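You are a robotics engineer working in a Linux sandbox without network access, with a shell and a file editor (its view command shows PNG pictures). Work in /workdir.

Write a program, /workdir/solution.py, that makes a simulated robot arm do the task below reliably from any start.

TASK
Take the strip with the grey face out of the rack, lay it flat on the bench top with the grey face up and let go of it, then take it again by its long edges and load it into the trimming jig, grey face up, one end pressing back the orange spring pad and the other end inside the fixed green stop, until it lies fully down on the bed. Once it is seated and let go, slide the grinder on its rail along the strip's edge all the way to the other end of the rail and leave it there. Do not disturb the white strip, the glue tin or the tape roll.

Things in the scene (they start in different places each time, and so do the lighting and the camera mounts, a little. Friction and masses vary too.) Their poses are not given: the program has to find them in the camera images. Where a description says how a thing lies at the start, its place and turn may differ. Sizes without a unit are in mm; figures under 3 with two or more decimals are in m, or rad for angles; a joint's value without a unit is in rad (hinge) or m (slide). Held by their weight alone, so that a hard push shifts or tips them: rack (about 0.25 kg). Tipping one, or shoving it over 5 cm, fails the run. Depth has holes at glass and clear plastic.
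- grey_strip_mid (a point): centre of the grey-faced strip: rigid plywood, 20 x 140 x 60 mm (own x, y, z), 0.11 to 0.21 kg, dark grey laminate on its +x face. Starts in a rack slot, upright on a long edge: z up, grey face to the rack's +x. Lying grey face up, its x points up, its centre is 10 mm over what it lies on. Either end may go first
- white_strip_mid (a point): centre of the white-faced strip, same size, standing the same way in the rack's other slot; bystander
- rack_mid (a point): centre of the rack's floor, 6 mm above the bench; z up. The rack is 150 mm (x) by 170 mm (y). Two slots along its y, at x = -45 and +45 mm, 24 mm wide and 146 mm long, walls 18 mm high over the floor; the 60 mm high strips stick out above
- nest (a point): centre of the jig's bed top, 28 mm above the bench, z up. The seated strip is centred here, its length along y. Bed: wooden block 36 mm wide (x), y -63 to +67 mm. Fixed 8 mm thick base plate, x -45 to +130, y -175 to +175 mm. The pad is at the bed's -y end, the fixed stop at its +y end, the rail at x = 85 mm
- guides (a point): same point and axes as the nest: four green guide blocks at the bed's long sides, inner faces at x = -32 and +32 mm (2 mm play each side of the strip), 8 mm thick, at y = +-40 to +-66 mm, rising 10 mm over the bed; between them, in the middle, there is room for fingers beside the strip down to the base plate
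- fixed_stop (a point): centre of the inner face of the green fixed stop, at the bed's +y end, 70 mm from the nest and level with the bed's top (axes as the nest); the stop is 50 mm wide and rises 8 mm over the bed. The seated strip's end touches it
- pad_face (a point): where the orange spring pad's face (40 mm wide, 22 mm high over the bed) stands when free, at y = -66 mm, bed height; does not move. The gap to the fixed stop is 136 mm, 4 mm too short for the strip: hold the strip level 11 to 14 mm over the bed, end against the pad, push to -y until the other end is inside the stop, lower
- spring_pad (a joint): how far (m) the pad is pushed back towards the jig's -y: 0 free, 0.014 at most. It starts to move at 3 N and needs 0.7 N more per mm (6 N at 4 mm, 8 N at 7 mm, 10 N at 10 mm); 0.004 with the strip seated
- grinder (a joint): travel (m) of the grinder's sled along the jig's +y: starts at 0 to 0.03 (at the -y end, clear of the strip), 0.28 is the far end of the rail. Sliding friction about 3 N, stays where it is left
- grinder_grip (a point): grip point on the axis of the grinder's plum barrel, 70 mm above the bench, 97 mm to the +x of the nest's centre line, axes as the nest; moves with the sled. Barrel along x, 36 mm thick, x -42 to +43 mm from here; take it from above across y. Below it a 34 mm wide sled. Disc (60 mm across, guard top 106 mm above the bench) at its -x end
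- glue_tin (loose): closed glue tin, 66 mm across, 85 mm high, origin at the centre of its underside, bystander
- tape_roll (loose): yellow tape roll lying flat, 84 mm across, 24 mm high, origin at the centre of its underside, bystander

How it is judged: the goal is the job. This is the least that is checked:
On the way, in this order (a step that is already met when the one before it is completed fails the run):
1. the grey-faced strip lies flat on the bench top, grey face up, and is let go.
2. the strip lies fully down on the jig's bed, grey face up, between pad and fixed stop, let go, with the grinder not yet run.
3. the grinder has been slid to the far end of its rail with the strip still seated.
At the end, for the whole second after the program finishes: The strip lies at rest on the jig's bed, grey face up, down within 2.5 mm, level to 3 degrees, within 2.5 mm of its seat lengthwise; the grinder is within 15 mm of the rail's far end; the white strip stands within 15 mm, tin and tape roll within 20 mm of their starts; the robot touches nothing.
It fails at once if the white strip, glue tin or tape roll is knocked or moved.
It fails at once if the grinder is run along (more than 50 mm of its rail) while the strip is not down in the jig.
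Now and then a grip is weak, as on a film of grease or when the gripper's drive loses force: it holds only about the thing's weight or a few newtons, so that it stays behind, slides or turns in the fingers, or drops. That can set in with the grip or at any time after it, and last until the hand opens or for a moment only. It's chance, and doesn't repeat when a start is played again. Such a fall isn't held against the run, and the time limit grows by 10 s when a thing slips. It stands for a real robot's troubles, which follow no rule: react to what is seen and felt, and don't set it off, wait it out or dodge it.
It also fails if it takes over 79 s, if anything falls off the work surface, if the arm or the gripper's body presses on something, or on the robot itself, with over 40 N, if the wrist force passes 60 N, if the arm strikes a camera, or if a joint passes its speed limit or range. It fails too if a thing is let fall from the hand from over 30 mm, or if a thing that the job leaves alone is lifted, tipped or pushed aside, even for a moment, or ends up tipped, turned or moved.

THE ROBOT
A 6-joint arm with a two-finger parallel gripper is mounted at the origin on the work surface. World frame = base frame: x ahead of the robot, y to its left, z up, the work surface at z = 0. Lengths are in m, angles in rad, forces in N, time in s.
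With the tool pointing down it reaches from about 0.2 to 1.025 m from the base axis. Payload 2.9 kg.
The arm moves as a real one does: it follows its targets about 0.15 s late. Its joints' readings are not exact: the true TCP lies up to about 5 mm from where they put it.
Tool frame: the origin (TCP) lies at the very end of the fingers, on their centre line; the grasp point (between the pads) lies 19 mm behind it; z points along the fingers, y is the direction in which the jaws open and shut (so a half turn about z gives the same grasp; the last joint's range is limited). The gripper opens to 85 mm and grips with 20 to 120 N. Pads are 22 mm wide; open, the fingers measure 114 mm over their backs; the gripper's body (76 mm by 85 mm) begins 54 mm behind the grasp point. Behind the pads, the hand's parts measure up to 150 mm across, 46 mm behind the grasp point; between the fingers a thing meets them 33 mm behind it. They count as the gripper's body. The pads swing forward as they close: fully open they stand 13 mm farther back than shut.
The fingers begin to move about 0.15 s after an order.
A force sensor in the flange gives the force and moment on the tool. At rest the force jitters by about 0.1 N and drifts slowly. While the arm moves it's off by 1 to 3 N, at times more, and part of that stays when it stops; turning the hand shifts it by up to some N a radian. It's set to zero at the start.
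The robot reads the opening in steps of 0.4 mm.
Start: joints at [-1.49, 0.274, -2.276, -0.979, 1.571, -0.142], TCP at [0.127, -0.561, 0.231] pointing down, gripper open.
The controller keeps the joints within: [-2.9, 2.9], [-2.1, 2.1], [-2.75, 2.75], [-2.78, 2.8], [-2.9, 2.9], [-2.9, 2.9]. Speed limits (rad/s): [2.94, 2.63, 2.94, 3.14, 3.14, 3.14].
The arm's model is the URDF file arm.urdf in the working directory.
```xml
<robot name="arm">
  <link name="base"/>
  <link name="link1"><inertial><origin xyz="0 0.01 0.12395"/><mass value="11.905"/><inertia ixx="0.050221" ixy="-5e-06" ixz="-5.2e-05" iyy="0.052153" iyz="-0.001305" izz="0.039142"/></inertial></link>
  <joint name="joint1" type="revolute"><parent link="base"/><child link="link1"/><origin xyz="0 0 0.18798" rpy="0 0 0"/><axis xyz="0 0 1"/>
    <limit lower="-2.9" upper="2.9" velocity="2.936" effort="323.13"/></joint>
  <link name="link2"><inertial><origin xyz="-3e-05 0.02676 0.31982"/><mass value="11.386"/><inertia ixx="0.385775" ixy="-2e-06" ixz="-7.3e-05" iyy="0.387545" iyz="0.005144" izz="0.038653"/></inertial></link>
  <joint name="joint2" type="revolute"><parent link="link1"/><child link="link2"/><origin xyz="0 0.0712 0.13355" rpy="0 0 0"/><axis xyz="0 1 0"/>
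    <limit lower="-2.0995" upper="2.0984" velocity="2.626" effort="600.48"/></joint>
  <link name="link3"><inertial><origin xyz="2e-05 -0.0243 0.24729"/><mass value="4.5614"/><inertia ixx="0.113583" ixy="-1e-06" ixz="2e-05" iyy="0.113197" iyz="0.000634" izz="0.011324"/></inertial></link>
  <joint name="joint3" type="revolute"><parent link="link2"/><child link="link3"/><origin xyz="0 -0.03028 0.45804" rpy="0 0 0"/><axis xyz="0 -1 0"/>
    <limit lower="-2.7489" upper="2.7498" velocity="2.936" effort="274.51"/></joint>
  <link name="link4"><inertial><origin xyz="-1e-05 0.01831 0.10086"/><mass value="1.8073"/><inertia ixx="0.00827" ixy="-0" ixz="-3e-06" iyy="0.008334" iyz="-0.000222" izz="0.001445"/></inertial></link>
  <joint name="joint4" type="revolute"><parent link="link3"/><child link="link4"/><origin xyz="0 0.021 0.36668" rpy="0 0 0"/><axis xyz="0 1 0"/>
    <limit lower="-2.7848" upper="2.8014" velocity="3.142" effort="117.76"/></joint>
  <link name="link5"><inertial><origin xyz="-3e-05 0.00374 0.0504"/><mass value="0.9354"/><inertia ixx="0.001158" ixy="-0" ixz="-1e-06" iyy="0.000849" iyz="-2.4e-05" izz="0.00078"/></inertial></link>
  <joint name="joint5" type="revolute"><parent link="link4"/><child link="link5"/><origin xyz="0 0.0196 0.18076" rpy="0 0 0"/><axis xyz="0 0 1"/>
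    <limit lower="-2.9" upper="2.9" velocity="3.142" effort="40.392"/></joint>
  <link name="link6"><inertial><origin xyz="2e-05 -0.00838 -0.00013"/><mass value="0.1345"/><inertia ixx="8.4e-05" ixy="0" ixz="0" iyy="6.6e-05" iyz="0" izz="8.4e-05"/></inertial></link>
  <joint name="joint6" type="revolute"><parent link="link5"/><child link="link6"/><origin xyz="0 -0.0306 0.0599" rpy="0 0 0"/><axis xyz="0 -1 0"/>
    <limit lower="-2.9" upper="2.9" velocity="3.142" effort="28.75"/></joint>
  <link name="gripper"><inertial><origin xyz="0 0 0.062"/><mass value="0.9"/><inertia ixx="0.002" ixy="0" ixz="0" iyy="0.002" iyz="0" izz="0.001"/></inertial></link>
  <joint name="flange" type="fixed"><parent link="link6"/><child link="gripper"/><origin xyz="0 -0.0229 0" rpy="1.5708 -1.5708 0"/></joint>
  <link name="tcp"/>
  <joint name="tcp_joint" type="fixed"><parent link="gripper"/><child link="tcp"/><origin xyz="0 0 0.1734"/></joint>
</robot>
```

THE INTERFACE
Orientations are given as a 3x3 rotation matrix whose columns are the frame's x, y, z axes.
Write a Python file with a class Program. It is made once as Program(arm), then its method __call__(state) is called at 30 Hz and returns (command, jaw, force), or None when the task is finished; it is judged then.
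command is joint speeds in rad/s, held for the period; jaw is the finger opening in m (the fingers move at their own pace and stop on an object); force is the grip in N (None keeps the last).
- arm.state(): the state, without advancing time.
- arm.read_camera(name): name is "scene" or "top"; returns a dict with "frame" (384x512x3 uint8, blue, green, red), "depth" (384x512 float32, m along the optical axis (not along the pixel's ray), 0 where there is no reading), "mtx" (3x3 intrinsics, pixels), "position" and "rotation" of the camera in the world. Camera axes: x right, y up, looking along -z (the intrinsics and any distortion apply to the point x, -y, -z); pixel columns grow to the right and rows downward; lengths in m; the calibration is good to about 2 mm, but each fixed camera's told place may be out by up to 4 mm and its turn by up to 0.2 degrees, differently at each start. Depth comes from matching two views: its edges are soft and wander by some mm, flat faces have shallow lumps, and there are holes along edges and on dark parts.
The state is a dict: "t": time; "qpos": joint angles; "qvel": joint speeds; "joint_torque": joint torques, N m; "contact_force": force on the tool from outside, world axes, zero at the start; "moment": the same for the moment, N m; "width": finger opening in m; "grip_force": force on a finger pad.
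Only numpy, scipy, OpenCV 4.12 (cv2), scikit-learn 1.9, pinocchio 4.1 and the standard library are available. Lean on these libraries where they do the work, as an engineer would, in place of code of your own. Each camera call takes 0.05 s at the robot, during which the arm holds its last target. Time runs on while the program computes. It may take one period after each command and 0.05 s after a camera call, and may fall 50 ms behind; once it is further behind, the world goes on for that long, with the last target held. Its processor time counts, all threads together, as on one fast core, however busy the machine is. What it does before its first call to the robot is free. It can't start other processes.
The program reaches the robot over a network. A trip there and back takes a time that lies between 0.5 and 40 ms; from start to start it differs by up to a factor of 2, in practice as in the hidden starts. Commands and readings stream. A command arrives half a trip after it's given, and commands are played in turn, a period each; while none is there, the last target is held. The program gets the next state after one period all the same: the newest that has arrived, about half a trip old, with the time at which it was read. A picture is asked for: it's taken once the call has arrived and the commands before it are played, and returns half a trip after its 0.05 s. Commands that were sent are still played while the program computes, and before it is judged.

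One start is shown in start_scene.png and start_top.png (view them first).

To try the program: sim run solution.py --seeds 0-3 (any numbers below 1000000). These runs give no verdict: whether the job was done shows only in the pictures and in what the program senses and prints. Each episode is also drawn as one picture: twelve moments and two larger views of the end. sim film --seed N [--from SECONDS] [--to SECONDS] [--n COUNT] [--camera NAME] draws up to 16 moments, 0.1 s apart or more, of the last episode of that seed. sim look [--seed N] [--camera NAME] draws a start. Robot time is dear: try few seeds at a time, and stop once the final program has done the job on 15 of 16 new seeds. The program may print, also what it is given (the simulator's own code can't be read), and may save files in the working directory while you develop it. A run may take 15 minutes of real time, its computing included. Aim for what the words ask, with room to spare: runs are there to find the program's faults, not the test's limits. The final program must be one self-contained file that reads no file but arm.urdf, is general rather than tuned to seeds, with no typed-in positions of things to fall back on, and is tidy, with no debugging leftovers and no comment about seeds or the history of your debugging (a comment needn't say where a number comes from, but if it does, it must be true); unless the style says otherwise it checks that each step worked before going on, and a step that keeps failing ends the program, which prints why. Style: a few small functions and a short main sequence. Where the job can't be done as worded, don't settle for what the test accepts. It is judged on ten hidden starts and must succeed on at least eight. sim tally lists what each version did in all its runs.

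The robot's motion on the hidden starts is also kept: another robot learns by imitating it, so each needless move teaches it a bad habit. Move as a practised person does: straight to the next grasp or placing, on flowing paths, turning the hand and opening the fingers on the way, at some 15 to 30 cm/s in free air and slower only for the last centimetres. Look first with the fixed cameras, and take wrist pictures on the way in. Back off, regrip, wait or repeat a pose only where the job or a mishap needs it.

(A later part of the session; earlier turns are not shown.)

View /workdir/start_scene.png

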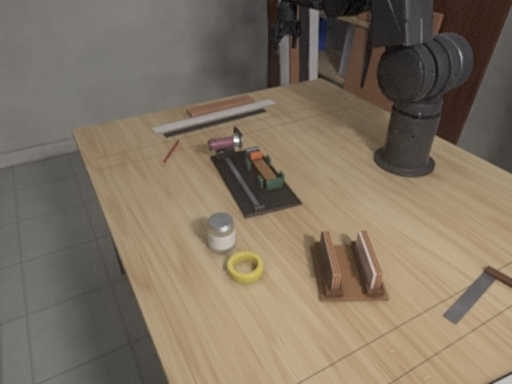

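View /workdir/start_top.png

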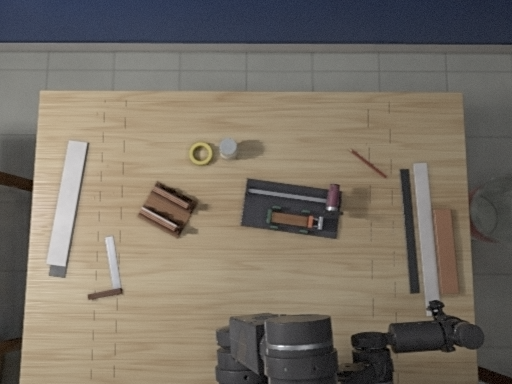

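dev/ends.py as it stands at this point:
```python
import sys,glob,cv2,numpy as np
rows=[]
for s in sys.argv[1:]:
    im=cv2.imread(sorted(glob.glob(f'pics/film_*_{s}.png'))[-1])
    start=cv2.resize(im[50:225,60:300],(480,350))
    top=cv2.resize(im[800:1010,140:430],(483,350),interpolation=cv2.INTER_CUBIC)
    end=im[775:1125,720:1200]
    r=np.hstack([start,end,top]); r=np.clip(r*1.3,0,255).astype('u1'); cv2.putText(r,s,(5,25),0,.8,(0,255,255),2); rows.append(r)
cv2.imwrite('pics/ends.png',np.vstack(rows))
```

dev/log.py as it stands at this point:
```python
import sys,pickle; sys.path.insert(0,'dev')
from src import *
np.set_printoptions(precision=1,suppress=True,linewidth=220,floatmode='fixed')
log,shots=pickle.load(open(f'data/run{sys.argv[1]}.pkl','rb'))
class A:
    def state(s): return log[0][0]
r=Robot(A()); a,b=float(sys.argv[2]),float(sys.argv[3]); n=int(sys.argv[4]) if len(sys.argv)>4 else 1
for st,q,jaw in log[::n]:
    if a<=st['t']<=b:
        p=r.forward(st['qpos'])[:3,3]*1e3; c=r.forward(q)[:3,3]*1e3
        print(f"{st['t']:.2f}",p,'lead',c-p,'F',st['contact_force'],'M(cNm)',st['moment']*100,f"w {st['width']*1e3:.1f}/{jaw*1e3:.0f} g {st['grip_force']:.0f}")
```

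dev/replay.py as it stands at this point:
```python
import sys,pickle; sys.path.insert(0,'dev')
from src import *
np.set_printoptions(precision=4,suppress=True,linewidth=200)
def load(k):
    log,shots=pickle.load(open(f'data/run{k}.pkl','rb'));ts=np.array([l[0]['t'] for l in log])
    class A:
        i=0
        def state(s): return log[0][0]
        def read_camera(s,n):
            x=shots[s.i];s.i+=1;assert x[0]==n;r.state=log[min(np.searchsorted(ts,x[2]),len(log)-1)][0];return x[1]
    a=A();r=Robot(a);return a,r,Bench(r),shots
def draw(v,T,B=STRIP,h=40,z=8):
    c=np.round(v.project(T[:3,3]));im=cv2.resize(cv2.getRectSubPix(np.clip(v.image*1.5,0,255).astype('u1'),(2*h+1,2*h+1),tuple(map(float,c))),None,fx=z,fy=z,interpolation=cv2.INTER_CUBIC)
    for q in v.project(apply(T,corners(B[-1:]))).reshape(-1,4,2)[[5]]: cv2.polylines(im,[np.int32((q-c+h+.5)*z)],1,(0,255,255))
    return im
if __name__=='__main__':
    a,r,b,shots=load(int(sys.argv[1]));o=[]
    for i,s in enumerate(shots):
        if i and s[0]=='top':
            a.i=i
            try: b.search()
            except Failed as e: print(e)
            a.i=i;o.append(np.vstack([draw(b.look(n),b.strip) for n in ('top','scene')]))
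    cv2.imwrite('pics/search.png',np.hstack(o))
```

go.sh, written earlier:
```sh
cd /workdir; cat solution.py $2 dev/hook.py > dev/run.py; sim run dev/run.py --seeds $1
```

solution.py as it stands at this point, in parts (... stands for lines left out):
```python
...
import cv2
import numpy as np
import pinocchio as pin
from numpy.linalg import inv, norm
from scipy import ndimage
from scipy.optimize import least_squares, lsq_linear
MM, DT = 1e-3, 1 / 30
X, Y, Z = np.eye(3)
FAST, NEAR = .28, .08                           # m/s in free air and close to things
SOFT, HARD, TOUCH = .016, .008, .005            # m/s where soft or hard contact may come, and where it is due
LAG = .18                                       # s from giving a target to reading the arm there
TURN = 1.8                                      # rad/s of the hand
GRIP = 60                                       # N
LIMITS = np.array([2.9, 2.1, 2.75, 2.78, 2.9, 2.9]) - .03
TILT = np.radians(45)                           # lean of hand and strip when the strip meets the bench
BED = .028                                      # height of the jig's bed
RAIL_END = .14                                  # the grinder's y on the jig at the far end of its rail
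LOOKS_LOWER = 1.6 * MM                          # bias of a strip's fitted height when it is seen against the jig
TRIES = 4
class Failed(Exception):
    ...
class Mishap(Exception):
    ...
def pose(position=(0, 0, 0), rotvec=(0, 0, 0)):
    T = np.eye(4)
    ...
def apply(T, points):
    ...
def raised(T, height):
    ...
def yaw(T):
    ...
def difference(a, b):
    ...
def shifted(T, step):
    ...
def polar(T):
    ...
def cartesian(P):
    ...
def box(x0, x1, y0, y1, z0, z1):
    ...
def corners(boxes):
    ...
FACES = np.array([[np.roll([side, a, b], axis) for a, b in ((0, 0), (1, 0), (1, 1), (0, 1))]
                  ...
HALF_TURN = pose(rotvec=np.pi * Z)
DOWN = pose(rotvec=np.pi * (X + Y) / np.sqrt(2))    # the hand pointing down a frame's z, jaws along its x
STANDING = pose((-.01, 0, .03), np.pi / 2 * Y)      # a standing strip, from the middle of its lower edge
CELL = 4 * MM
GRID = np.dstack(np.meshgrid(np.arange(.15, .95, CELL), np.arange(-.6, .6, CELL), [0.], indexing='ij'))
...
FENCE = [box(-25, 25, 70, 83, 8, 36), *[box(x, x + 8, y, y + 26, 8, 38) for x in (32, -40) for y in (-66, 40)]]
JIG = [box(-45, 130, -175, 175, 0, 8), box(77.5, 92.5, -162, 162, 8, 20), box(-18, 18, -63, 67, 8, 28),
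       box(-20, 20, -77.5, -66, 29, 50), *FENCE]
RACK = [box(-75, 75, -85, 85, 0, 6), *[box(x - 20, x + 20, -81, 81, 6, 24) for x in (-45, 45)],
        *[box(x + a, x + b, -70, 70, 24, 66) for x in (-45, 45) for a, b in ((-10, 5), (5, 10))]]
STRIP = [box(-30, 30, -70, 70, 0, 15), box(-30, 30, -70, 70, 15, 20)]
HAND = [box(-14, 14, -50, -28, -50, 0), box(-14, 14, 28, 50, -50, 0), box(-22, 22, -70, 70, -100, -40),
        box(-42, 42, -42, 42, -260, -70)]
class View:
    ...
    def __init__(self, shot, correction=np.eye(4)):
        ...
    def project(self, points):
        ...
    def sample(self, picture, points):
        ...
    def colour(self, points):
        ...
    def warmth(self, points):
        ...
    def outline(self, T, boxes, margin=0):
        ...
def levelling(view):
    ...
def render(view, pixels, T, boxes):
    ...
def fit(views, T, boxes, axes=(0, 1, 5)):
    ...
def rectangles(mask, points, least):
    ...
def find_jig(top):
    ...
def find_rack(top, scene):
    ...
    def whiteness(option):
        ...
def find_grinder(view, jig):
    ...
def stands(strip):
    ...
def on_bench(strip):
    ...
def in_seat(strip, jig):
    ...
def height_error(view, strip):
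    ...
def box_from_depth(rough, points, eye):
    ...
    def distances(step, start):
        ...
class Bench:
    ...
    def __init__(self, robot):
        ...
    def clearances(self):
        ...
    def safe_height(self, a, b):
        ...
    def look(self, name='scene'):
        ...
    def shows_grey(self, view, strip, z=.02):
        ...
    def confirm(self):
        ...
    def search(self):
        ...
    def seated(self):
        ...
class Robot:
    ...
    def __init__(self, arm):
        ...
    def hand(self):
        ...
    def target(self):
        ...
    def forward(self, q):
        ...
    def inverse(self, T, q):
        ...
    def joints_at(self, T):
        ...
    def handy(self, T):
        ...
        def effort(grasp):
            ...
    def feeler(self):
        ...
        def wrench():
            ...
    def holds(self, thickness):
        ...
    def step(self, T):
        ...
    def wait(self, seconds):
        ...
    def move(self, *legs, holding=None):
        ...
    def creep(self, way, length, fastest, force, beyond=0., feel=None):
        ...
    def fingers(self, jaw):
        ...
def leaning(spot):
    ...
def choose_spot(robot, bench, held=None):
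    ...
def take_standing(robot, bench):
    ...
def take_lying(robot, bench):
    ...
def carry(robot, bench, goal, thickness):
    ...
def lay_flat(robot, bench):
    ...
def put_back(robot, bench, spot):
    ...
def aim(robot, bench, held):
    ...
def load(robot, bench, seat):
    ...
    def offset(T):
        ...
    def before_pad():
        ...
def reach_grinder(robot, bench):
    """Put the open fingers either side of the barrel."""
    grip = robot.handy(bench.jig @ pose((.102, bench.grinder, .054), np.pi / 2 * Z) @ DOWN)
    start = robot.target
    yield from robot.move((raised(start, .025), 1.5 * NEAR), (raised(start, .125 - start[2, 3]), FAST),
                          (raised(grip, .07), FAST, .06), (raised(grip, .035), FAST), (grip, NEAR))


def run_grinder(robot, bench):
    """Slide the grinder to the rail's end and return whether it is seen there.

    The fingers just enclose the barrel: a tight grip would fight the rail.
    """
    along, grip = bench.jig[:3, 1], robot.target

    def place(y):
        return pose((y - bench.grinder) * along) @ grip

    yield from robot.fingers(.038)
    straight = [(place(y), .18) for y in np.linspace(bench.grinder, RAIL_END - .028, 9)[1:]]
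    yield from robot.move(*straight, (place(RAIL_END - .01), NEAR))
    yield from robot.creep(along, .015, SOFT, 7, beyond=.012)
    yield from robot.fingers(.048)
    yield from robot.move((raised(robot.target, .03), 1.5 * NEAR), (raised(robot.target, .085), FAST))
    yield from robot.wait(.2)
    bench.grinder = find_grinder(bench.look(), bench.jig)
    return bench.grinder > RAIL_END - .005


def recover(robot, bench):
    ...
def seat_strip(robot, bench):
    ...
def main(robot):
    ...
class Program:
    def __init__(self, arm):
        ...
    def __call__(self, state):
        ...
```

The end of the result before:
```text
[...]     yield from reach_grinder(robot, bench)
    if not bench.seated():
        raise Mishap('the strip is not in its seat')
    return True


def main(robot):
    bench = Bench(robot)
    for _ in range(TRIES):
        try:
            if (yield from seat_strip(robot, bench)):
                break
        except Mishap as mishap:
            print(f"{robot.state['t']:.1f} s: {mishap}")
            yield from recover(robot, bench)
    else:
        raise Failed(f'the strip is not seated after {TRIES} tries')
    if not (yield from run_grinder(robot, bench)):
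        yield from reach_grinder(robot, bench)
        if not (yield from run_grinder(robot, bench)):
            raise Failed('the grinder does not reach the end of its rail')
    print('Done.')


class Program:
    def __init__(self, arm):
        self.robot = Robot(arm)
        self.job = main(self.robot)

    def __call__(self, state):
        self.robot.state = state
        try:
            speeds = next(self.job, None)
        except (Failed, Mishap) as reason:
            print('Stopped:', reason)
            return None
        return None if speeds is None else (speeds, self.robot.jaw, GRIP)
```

```bash
cd /workdir && sim run solution.py --seeds 204-207 | grep -v drawn; python dev/ends.py 204 205 206 207
```

View /workdir/pics/ends.png

```text
seed 204: ran (28.59 s, 0.38 s of it while the program computed)
  peaks (forces smoothed over 0.04 s; joint_speed as a share of its limit): {'wrist_N': 19.94, 'joint_speed': 0.7}
  printed:
    Done.
seed 205: ran (31.27 s, 0.33 s of it while the program computed)
  peaks (forces smoothed over 0.04 s; joint_speed as a share of its limit): {'wrist_N': 22.41, 'joint_speed': 0.56}
  printed:
    6.2 s: the strip slipped out of the fingers
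    Done.
seed 206: ran (29.33 s, 0.35 s of it while the program computed)
  peaks (forces smoothed over 0.04 s; joint_speed as a share of its limit): {'wrist_N': 18.61, 'joint_speed': 0.59}
  printed:
    Done.
seed 207: ran (32.57 s, 0.43 s of it while the program computed)
  peaks (forces smoothed over 0.04 s; joint_speed as a share of its limit): {'wrist_N': 16.89, 'joint_speed': 0.56}
  printed:
    13.9 s: the strip slipped out of the fingers
    Done.
4 run
```

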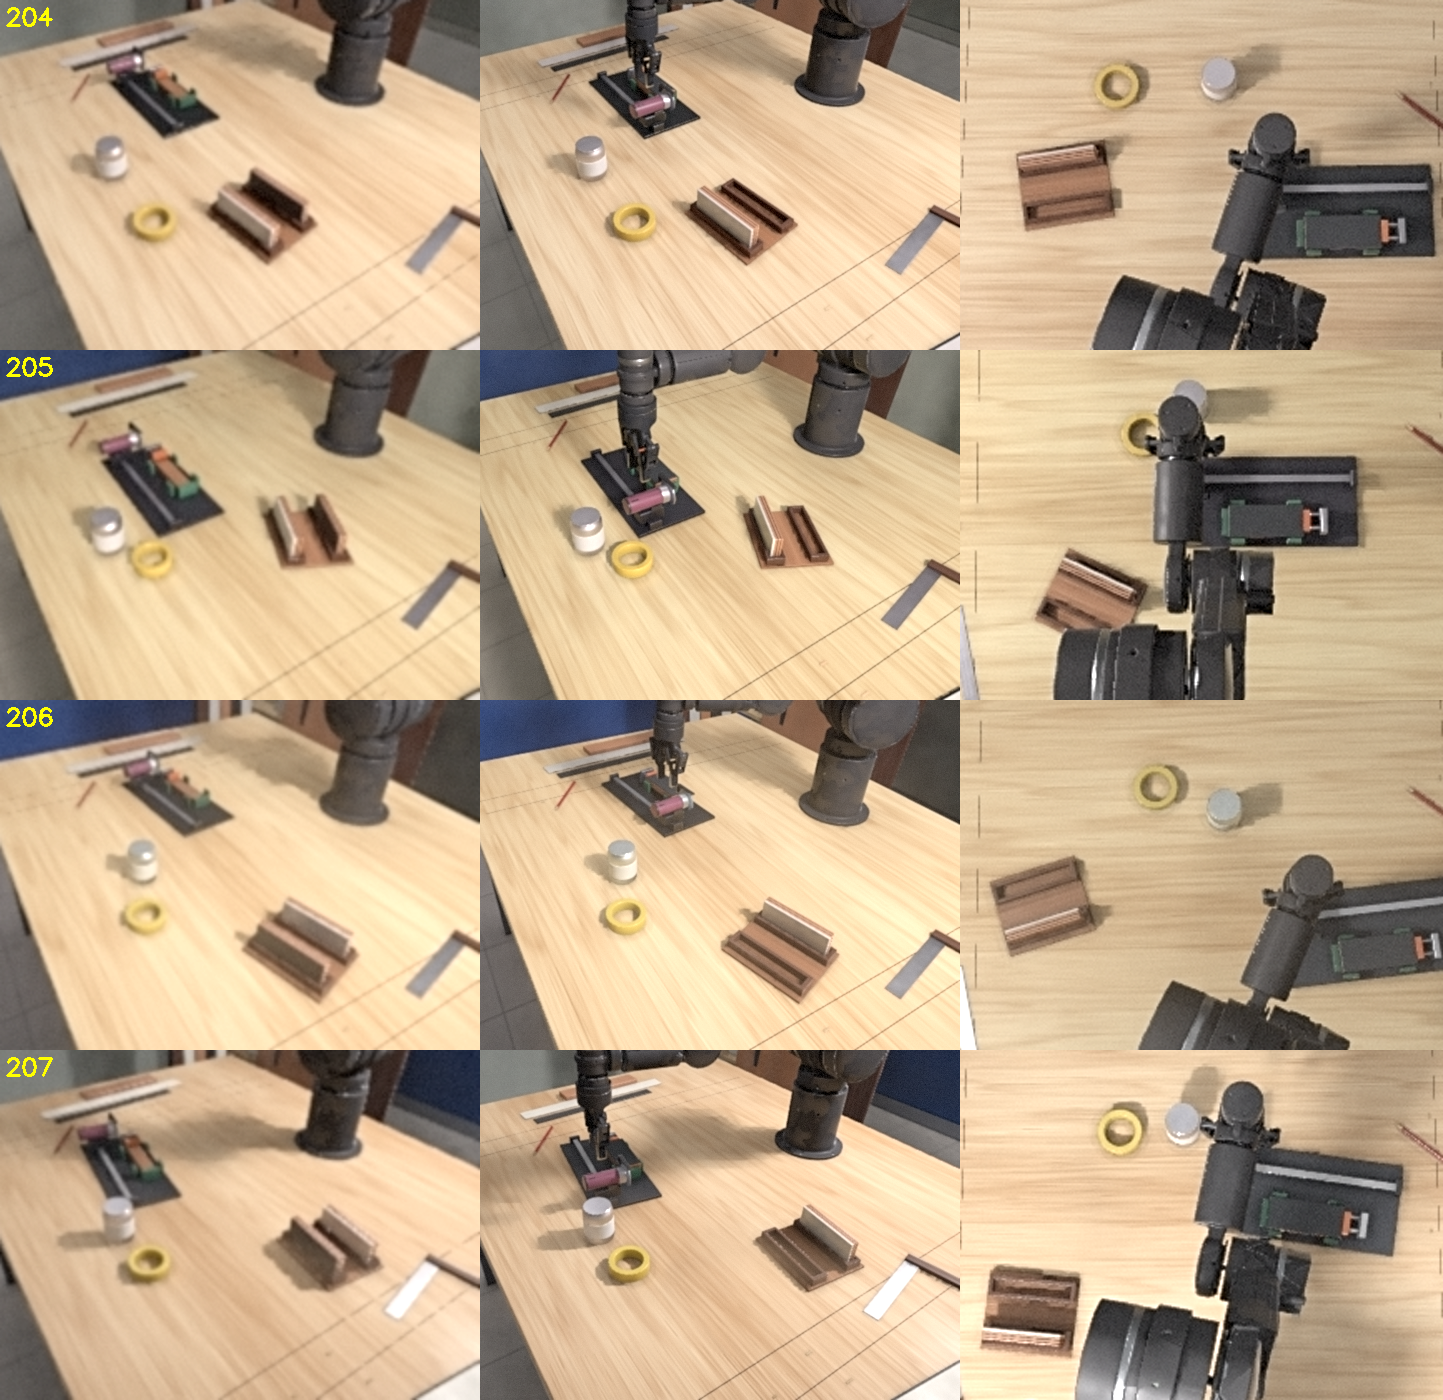

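```bash
cd /workdir && sim run solution.py --seeds 208-211 | grep -v drawn; python dev/ends.py 208 209 210 211
```

View /workdir/pics/ends.png

```text
seed 208: ran (29.09 s, 0.41 s of it while the program computed)
  peaks (forces smoothed over 0.04 s; joint_speed as a share of its limit): {'wrist_N': 16.66, 'joint_speed': 0.6}
  printed:
    Done.
seed 209: ran (29.12 s, 0.53 s of it while the program computed)
  peaks (forces smoothed over 0.04 s; joint_speed as a share of its limit): {'wrist_N': 20.26, 'joint_speed': 0.56}
  printed:
    Done.
seed 210: ran (28.69 s, 0.3 s of it while the program computed)
  peaks (forces smoothed over 0.04 s; joint_speed as a share of its limit): {'wrist_N': 21.33, 'joint_speed': 0.74}
  printed:
    Done.
seed 211: ran (28.37 s, 0.33 s of it while the program computed)
  peaks (forces smoothed over 0.04 s; joint_speed as a share of its limit): {'wrist_N': 17.91, 'joint_speed': 0.68}
  printed:
    Done.
4 run
```

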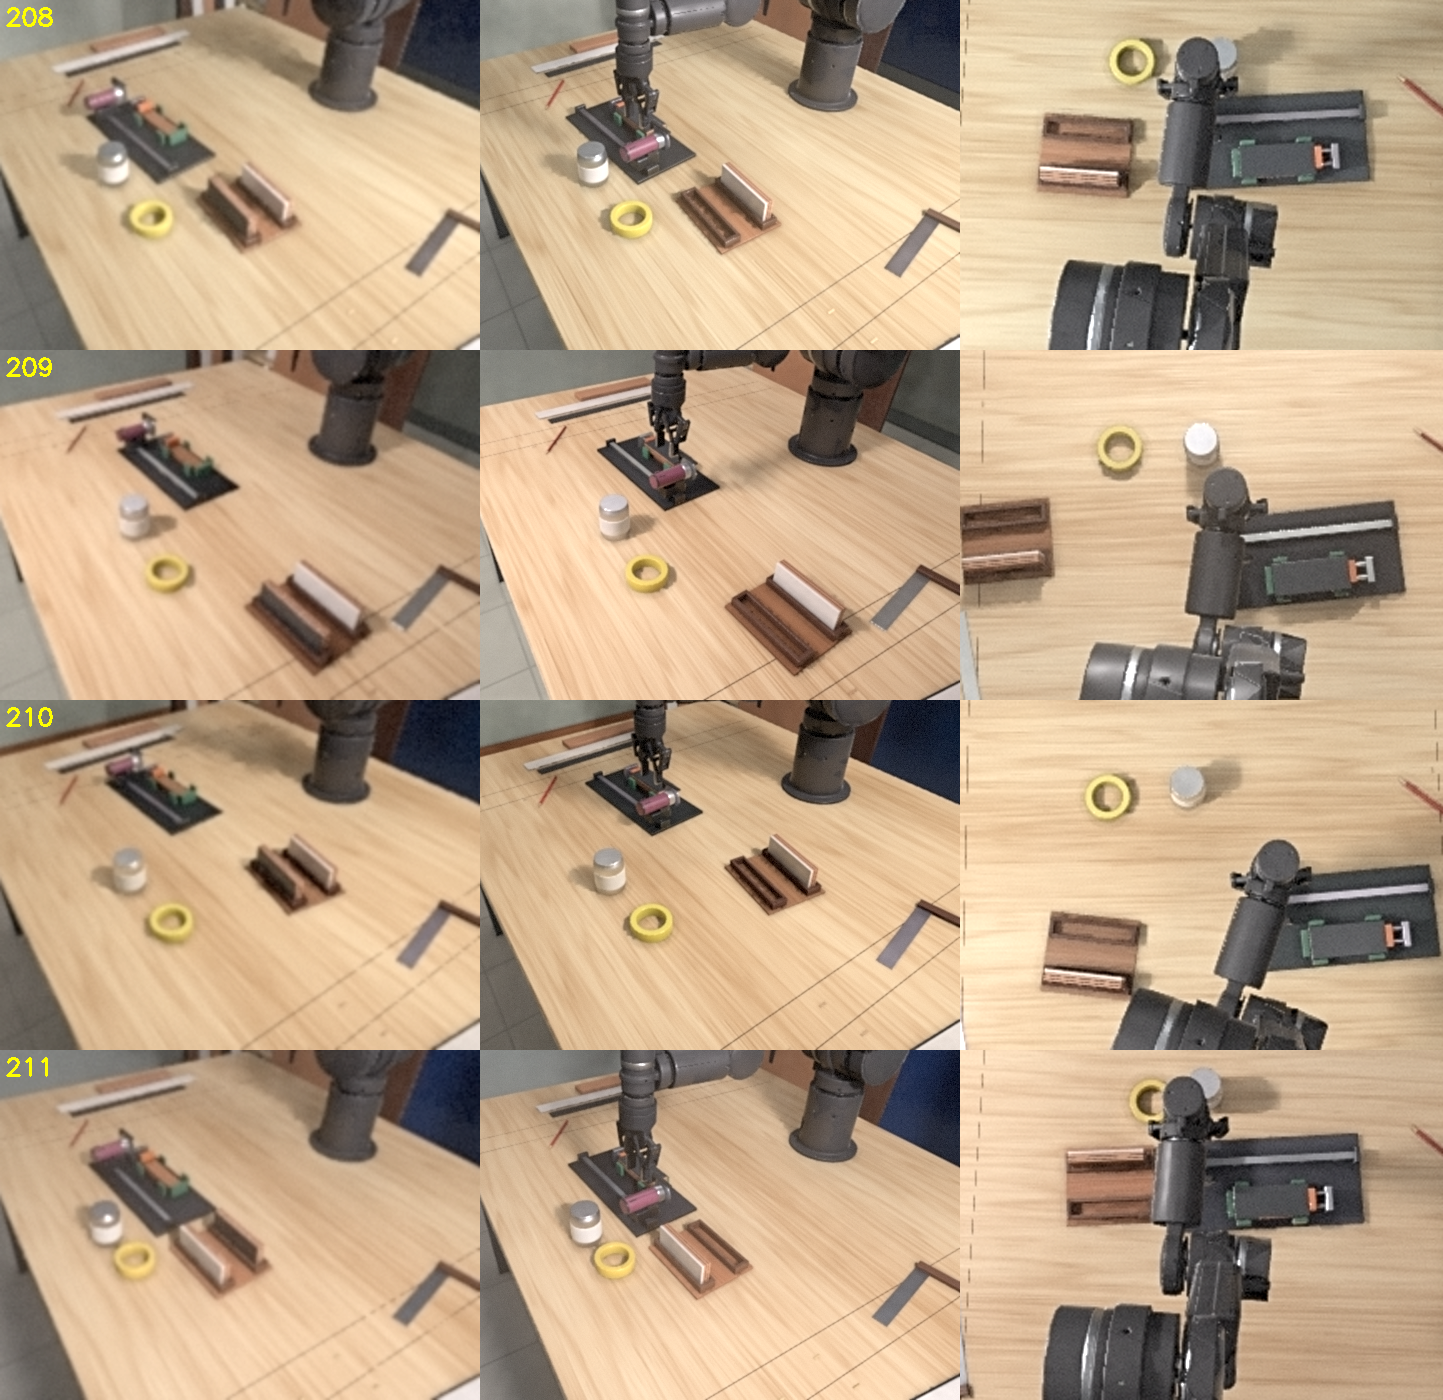

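```bash
cd /workdir && sim run solution.py --seeds 212-215 | grep -v drawn; python dev/ends.py 212 213 214 215; sim tally | tail -2
```

View /workdir/pics/ends.png

```text
seed 212: ran (29.35 s, 0.43 s of it while the program computed)
  peaks (forces smoothed over 0.04 s; joint_speed as a share of its limit): {'wrist_N': 18.96, 'joint_speed': 0.58}
  printed:
    Done.
seed 213: ran (29.62 s, 0.41 s of it while the program computed)
  peaks (forces smoothed over 0.04 s; joint_speed as a share of its limit): {'wrist_N': 30.39, 'joint_speed': 0.56}
  printed:
    Done.
seed 214: ran (29.29 s, 0.53 s of it while the program computed)
  peaks (forces smoothed over 0.04 s; joint_speed as a share of its limit): {'wrist_N': 22.52, 'joint_speed': 0.64}
  printed:
    Done.
seed 215: ran (27.87 s, 0.35 s of it while the program computed)
  peaks (forces smoothed over 0.04 s; joint_speed as a share of its limit): {'wrist_N': 40.55, 'joint_speed': 0.74}
  printed:
    Done.
4 run
version 17, dev/run.py: 1 runs, on seeds 21; peak wrist force 20 N, highest fall 33 mm, largest shift of a thing to be left alone 0 mm
version 18, solution.py as it stands: 16 runs, on seeds 200-215; peak wrist force 40 N, highest fall 2 mm, largest shift of a thing to be left alone 2 mm
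```

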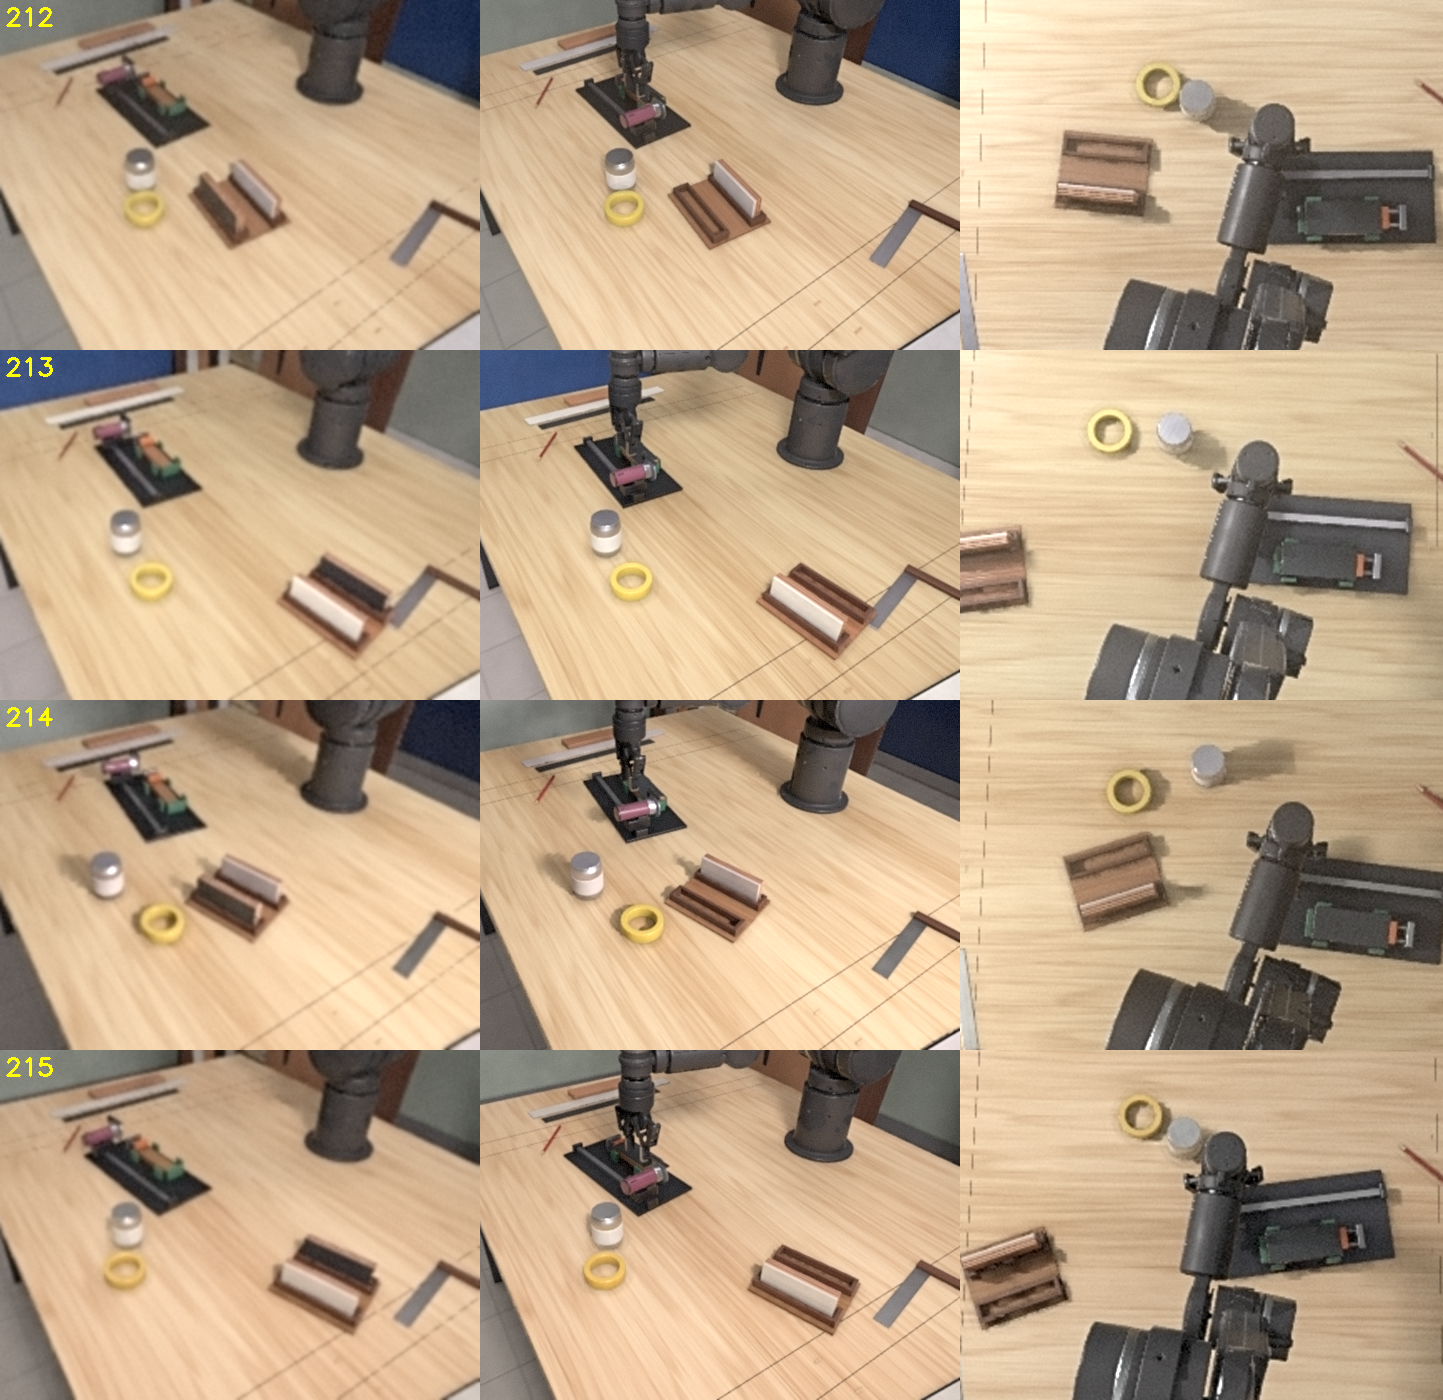

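```bash
cd /workdir && bash dev/go.sh 215 dev/noprobe.py; python - <<'E'
import pickle,numpy as np,subprocess
log,_=pickle.load(open('data/run32.pkl','rb'))
F=np.array([np.linalg.norm(l[0]['contact_force']) for l in log]); t=log[F.argmax()][0]['t']; print(t,F.max())
print(subprocess.run(f'python dev/log.py 32 {t-.7} {t+.5}',shell=True,capture_output=True,text=True).stdout)
E
```

```text
seed 215: ran (28.32 s, 0.37 s of it while the program computed)
  peaks (forces smoothed over 0.04 s; joint_speed as a share of its limit): {'wrist_N': 37.46, 'joint_speed': 0.73}
  printed:
    log 32
      closed 6.15 0.019007999999999997 [-3.3999 -2.8989  7.4757 -0.4175  0.6364  0.0563]
      spot [0.518 0.104] -108.64753169154244
      touch 10.2167 [ 0.5983 -0.0157  1.3426]
      confirm [-4.9422 -1.2919  0.      0.      0.      0.0917] -0.0009216279536485676
      closed 13.3833 0.058212 [ 0.8551  0.0842  1.3893  0.3008 -3.7159 -0.1559]
      aim 15.65 [-0.5019 -2.7347  0.    ] 1.6702000974551934 False
      pressed 17.4083 [ 0.754  -3.6327 13.6262] [ 0.     -2.6511 13.2488] [-1.3232  8.449   1.4951  1.4272  0.1566  0.148 ]
      lowered 19.475 0.0 [-0.52   -3.3974 -0.2512] [-3.4433  9.5284 12.3304] [1.6257 0.9433 0.0099]
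      x at z=13,10,7,4: [ 0.7775 -0.2097 -0.8229 -0.6384]
      seated [-1.0099 -0.2789] 0.0006633703112602224 [ 0.6778  2.0299  0.     -0.0918  0.      0.    ]
      end 25.5667 [102.3197 141.6779  54.3962] [ 4.1046 -8.6351 -5.8278 -1.3799 -0.7209  0.0788]
      grinder 0.1435000000000003
    Done.
seed 215 drawn, picture: /workdir/pics/film_61_215.png
1 run
22.6 40.87521812225913
21.91 [ 640.5 -294.1   75.4] lead [ -0.3  -1.9 -16.1] F [-1.1 -1.8  0.2] M(cNm) [-3.7  2.5 -2.1] w 60.2/60 g 0
21.94 [ 640.5 -294.4   72.3] lead [ -0.3  -1.7 -14.8] F [-1.7 -2.2  0.2] M(cNm) [-2.5  2.8 -0.3] w 60.2/60 g 0
21.98 [ 640.6 -294.7   69.6] lead [ -0.4  -1.4 -13.3] F [-1.6 -1.4 -0.1] M(cNm) [-3.0  3.8 -0.4] w 60.2/60 g 0
22.01 [ 640.6 -295.0   67.0] lead [ -0.5  -1.0 -11.7] F [-2.0 -2.4 -0.4] M(cNm) [-4.3  4.0 -2.5] w 60.2/60 g 0
22.04 [ 640.7 -295.3   64.5] lead [-0.6 -0.8 -9.9] F [-1.4 -2.6  0.1] M(cNm) [-2.6  4.1 -0.6] w 60.2/60 g 0
22.07 [ 640.7 -295.5   62.2] lead [-0.6 -0.5 -8.0] F [-2.0 -2.3 -0.2] M(cNm) [-3.4  3.2 -2.7] w 60.2/60 g 0
22.11 [ 640.7 -295.7   60.1] lead [-0.5 -0.4 -6.1] F [-1.6 -1.6  0.0] M(cNm) [-3.6  1.6 -1.7] w 60.2/60 g 0
22.14 [ 640.6 -295.7   58.3] lead [-0.4 -0.3 -4.3] F [-1.4 -2.2  0.1] M(cNm) [-2.9  3.0  0.4] w 60.2/60 g 0
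22.18 [ 640.4 -295.8   56.8] lead [-0.3 -0.2 -2.8] F [-1.6 -1.6 -0.1] M(cNm) [-1.8  2.6 -1.6] w 60.2/60 g 0
22.21 [ 640.3 -295.8   55.7] lead [-0.2 -0.2 -1.7] F [-2.0 -1.8  0.1] M(cNm) [-2.2  4.1 -2.4] w 60.2/38 g 0
22.30 [ 640.3 -296.0   54.6] lead [-0.2 -0.1 -0.6] F [-1.7 -2.2 -0.4] M(cNm) [-1.3  4.6 -1.4] w 60.2/38 g 0
22.33 [ 640.4 -296.1   54.6] lead [-0.2  0.0 -0.6] F [-1.8 -2.1 -0.1] M(cNm) [-2.1  2.8 -1.2] w 60.2/38 g 0
22.37 [ 640.5 -296.2   54.7] lead [-0.3  0.1 -0.7] F [-1.6 -2.2  0.1] M(cNm) [-3.2  2.6 -0.1] w 60.2/38 g 0
22.40 [ 640.5 -296.2   54.8] lead [-0.4  0.2 -0.8] F [-1.9 -2.4  0.8] M(cNm) [-5.9  2.1 -1.1] w 60.2/38 g 0
22.43 [ 640.6 -296.2   54.9] lead [-0.5  0.2 -0.9] F [-1.7 -2.2  0.1] M(cNm) [-4.0  3.4 -1.2] w 59.4/38 g 0
22.47 [ 640.6 -296.3   54.9] lead [-0.5  0.2 -0.9] F [-1.7 -2.3  0.2] M(cNm) [-2.7  2.9 -1.3] w 55.4/38 g 0
22.50 [ 640.6 -296.3   54.9] lead [-0.5  0.3 -0.9] F [-1.8 -2.3  0.1] M(cNm) [-3.8  3.9 -2.7] w 50.7/38 g 0
22.53 [ 640.7 -296.3   54.9] lead [-0.5  0.3 -0.9] F [-1.7 -2.1 -0.1] M(cNm) [-1.5  3.6 -0.3] w 45.5/38 g 0
22.57 [ 640.7 -296.2   54.9] lead [-0.6  0.2 -0.9] F [-5.7 11.9 11.3] M(cNm) [284.2  72.0  14.6] w 40.8/38 g 7
22.60 [ 640.9 -295.6   54.9] lead [-0.8 -0.4 -0.9] F [-20.9  26.6  22.9] M(cNm) [569.6 354.3  43.6] w 38.4/38 g 15
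22.63 [ 641.0 -295.4   54.8] lead [-0.9 -0.6 -0.8] F [-22.3  22.4  17.6] M(cNm) [478.9 372.7  46.4] w 38.4/38 g 13
22.67 [ 641.0 -295.4   54.9] lead [-0.9 -0.5 -0.9] F [-21.9  23.9  18.2] M(cNm) [512.7 368.6  46.5] w 38.4/38 g 14
22.70 [ 641.0 -295.4   54.9] lead [-0.9 -0.1 -0.9] F [-22.4  23.8  17.8] M(cNm) [511.8 370.2  46.1] w 38.4/38 g 14
22.73 [ 641.0 -295.4   54.9] lead [-1.1  0.9 -0.9] F [-22.0  23.4  17.8] M(cNm) [504.7 374.0  45.3] w 38.4/38 g 14
22.77 [ 641.0 -295.4   54.9] lead [-1.3  2.8 -0.9] F [-22.3  23.2  17.9] M(cNm) [503.1 373.8  44.6] w 38.4/38 g 14
22.80 [ 641.0 -295.4   54.9] lead [-1.7  5.8 -0.9] F [-22.3  23.6  17.5] M(cNm) [504.3 374.5  46.8] w 38.4/38 g 14
22.83 [ 641.0 -295.4   54.9] lead [-2.2  9.9 -0.9] F [-22.2  23.1  17.5] M(cNm) [504.7 376.6  46.7] w 38.4/38 g 14
22.87 [ 641.0 -295.4   54.9] lead [-2.9 14.8 -0.9] F [-22.1  23.1  17.9] M(cNm) [505.9 376.4  46.5] w 38.4/38 g 14
22.90 [ 641.1 -295.4   54.9] lead [-3.7 20.4 -0.9] F [-25.9  22.9  12.1] M(cNm) [487.4 444.4  52.1] w 38.4/38 g 14
22.93 [ 641.2 -295.0   55.0] lead [-4.6 25.8 -1.0] F [-13.3   5.8  -2.2] M(cNm) [155.9 216.1  25.3] w 38.0/38 g 5
22.97 [ 641.6 -294.1   55.5] lead [-5.8 30.8 -1.5] F [-0.9 -3.5  0.6] M(cNm) [-12.0   2.5  -1.8] w 38.0/38 g 0
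23.00 [ 641.8 -292.2   55.7] lead [-6.9 34.9 -1.7] F [ -3.6 -17.6  -0.0] M(cNm) [-274.3   51.2   -5.6] w 38.0/38 g 7
23.03 [ 641.5 -289.0   55.4] lead [-7.5 37.7 -1.4] F [-1.0 -8.0  4.2] M(cNm) [-97.3  12.8  -2.2] w 38.0/38 g 2
23.07 [ 640.7 -284.4   54.3] lead [-7.5 39.0 -0.3] F [-0.5 -8.2  3.7] M(cNm) [-97.3 -27.5   3.9] w 38.0/38 g 2
23.10 [ 639.3 -278.6   53.0] lead [-7.0 39.1  1.0] F [-0.0 -9.2  3.0] M(cNm) [-109.3  -38.0    5.6] w 38.0/38 g 3
```

```bash
cd /workdir && python - <<'E'
import sys; sys.path.insert(0,'dev')
from replay import *
np.set_printoptions(precision=1,suppress=True)
for k in range(14,33):
    try: a,r,b,shots=load(k)
    except Exception as e: print(k,e); continue
    log,_=pickle.load(open(f'data/run{k}.pkl','rb'))
    j=np.array([l[2] for l in log]); i=np.nonzero(j==.038)[0]
    if not len(i): continue
    F=np.array([l[0]['contact_force'] for l in log]); w=np.array([l[0]['width'] for l in log]); d=(F[i[0]:i[0]+20]-F[i[0]])@b.jig[:3,:3]
    m=norm(d,axis=1).argmax(); first=np.argmax(norm(d,axis=1)>2)
    print(k,'barrel y %.0f'%(b.grinder*1e3),'peak',d[m],'first at w %.1f'%(w[i[0]+first]*1e3),'run peak %.0f'%norm(F[i]-F[i[0]],axis=1).max(),'end y %.1f'%(apply(inv(b.jig),r.forward(log[i[-1]][0]['qpos'])[:3,3])[1]*1e3))
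E
```

```text
14 barrel y -115 peak [0.6 2.5 2.7] first at w 40.8 run peak 12 end y 147.1
15 barrel y -115 peak [0.3 2.9 2.7] first at w 40.8 run peak 12 end y 147.1
16 barrel y -118 peak [-1.   3.1 -2.5] first at w 38.0 run peak 19 end y 141.8
18 barrel y -126 peak [1.  0.3 0.6] first at w 60.2 run peak 12 end y 141.3
19 barrel y -121 peak [-2.9  3.  -2.5] first at w 38.0 run peak 12 end y 146.1
20 barrel y -115 peak [-0.1  2.6  2. ] first at w 40.8 run peak 13 end y 147.1
21 barrel y -109 peak [-0.4  4.1  3.3] first at w 38.4 run peak 11 end y 143.8
22 barrel y -132 peak [  0.6 -10.2   7.7] first at w 40.8 run peak 19 end y 140.8
23 barrel y -125 peak [0.8 5.2 4.6] first at w 40.8 run peak 16 end y 140.0
24 barrel y -128 peak [-1.4  4.2 -3.6] first at w 45.5 run peak 12 end y 150.4
25 barrel y -128 peak [-1.3  4.2 -3.2] first at w 45.5 run peak 11 end y 150.4
26 barrel y -131 peak [ 0.2 -0.6  0.4] first at w 60.2 run peak 12 end y 142.6
27 barrel y -120 peak [0.5 1.  0.1] first at w 60.2 run peak 14 end y 141.1
29 barrel y -124 peak [ 0.  -2.3  0.5] first at w 38.0 run peak 16 end y 141.0
30 barrel y -136 peak [-0.3 -0.2  0.9] first at w 60.2 run peak 11 end y 143.7
31 barrel y -131 peak [ 0.3  0.6 -0.1] first at w 60.2 run peak 12 end y 142.9
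32 barrel y -140 peak [-14.7  30.9  22.8] first at w 40.8 run peak 41 end y 141.7
```

```bash
cd /workdir && python - <<'E'
s=open('dev/src.py').read()
def r(a,b):
    global s
    assert s.count(a)==1,a
    s=s.replace(a,b)
r('''    """Put the open fingers either side of the barrel."""
    grip = robot.handy(bench.jig @ pose((.102, bench.grinder, .054)''','''    """Put the open fingers either side of the barrel, a little ahead: closing must not jam the sled on the near stop."""
    grip = robot.handy(bench.jig @ pose((.102, bench.grinder + .004, .054)'''.replace('a little ahead: closing must not jam the sled on the near stop.','a little ahead, so that closing pushes it off the near stop.'))
r("(raised(grip, .07), FAST, .06)","(raised(grip, .07), FAST, .064)")
r('''    along, grip = bench.jig[:3, 1], robot.target

    def place(y):
        return pose((y - bench.grinder) * along) @ grip
''','''    along, grip = bench.jig[:3, 1], robot.target
    start = (grip - bench.jig)[:3, 3] @ along

    def place(y):
        return pose((y - start) * along) @ grip
''')
r("np.linspace(bench.grinder, RAIL_END - .028, 9)","np.linspace(start, RAIL_END - .028, 9)")
open('dev/src.py','w').write(s)
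E
grep -v '#D$' dev/src.py | awk 'length>120'; bash dev/go.sh 213,215 dev/noprobe.py | grep -v drawn; python - <<'E'
import pickle,numpy as np
from scipy.signal import find_peaks
for k in (33,34):
    log,_=pickle.load(open(f'data/run{k}.pkl','rb'))
    F=np.array([np.linalg.norm(l[0]['contact_force']) for l in log])
    print(k,[(round(log[i][0]['t'],1),round(F[i]),log[i][2]) for i in find_peaks(F,12,distance=30)[0]])
E
```

```text
seed 213: ran (32.71 s, 0.33 s of it while the program computed)
  peaks (forces smoothed over 0.04 s; joint_speed as a share of its limit): {'wrist_N': 21.23, 'joint_speed': 0.56}
  printed:
    log 34
      closed 6.4083 0.019007999999999997 [-0.0826 -0.2643 -0.9573 -0.0098  0.0037 -0.0089]
      spot [0.454 0.104] -77.09758747273199
      touch 10.575 [0.6191 0.0794 1.5962]
      confirm [-1.86   -6.5085  0.      0.      0.      1.0589] 0.0011229231208562847
      closed 13.7417 0.058212 [ 1.297   0.1461  1.8772  0.3563 -5.0617 -0.0305]
      aim 16.1417 [-3.1321 -6.8384  0.    ] -0.09021575605783205 False
      pressed 18.075 [ 0.307  -4.8614 12.4489] [-0.     -4.137  12.6553] [ 0.0623  7.3412  2.1653  1.3445 -0.0733  0.0443]
      lowered 18.775 0.0 [ 0.0601 -5.3575  8.8924] [-4.1814  9.0072 14.8812] [1.6633 0.3425 0.0318]
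      pressed 21.1083 [-2.0423 -4.8411 12.5145] [-2.3    -4.137  12.6553] [ 0.6002  7.0051  1.444   1.3341 -0.0467  0.0498]
      lowered 23.2083 -2.3 [-2.3211 -5.3395 -0.3189] [-5.8786 10.2661 14.4878] [ 1.7177  1.3029 -0.0658]
      x at z=13,10,7,4: [-2.0184 -2.2331 -2.8055 -2.4741]
      seated [-1.2271 -0.574 ] 0.0021556172966957082 [ 0.1497  2.2762 -0.0009 -0.2229  0.      0.    ]
      end 29.9417 [102.3254 145.0945  54.6179] [ 4.4724 -8.256  -5.536  -1.427  -0.8951  0.1269]
      grinder 0.1415000000000003
    Done.
seed 215: ran (28.27 s, 0.32 s of it while the program computed)
  peaks (forces smoothed over 0.04 s; joint_speed as a share of its limit): {'wrist_N': 18.75, 'joint_speed': 0.73}
  printed:
    log 33
      closed 6.1 0.019007999999999997 [-4.0183 -2.3489  7.2689 -0.3925  0.6416  0.0731]
      spot [0.518 0.104] -108.64753169154244
      touch 10.1333 [0.5507 0.0214 1.4556]
      confirm [-4.8306 -1.119   0.      0.      0.      0.1673] -0.00017752170562744182
      closed 13.3 0.058212 [ 0.857   0.0861  1.3918  0.3016 -3.7229 -0.1562]
      aim 15.5667 [-0.5853 -2.7056  0.    ] 3.568138112563707 False
      pressed 17.2917 [ 0.7493 -3.1597 13.8082] [-0.     -2.1558 13.4466] [-0.6617  7.5016  1.4121  1.3978  0.1531  0.1401]
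      lowered 19.3917 0.0 [-0.4915 -2.9543 -0.2453] [-3.5473  9.0381 11.8668] [ 1.5772  0.9736 -0.01  ]
      x at z=13,10,7,4: [ 0.6593 -0.1992 -0.877  -0.6263]
      seated [-0.6367 -0.2244] 0.0018882941901683797 [ 1.0446  1.9319  0.0015  0.0441 -0.      0.    ]
      end 25.5167 [102.3565 141.7448  54.3863] [  3.7287 -11.1883  -6.425   -1.9408  -0.5638   0.0741]
      grinder 0.1435000000000003
    Done.
2 run
33 [(6.2, 21, 0), (13.2, 29, 0), (19.5, 19, 0.075), (25.5, 19, 0.038)]
34 [(6.5, 17, 0), (13.7, 33, 0), (18.8, 21, 0), (23.3, 22, 0.075), (26.3, 15, 0.038), (30.0, 19, 0.048)]
```

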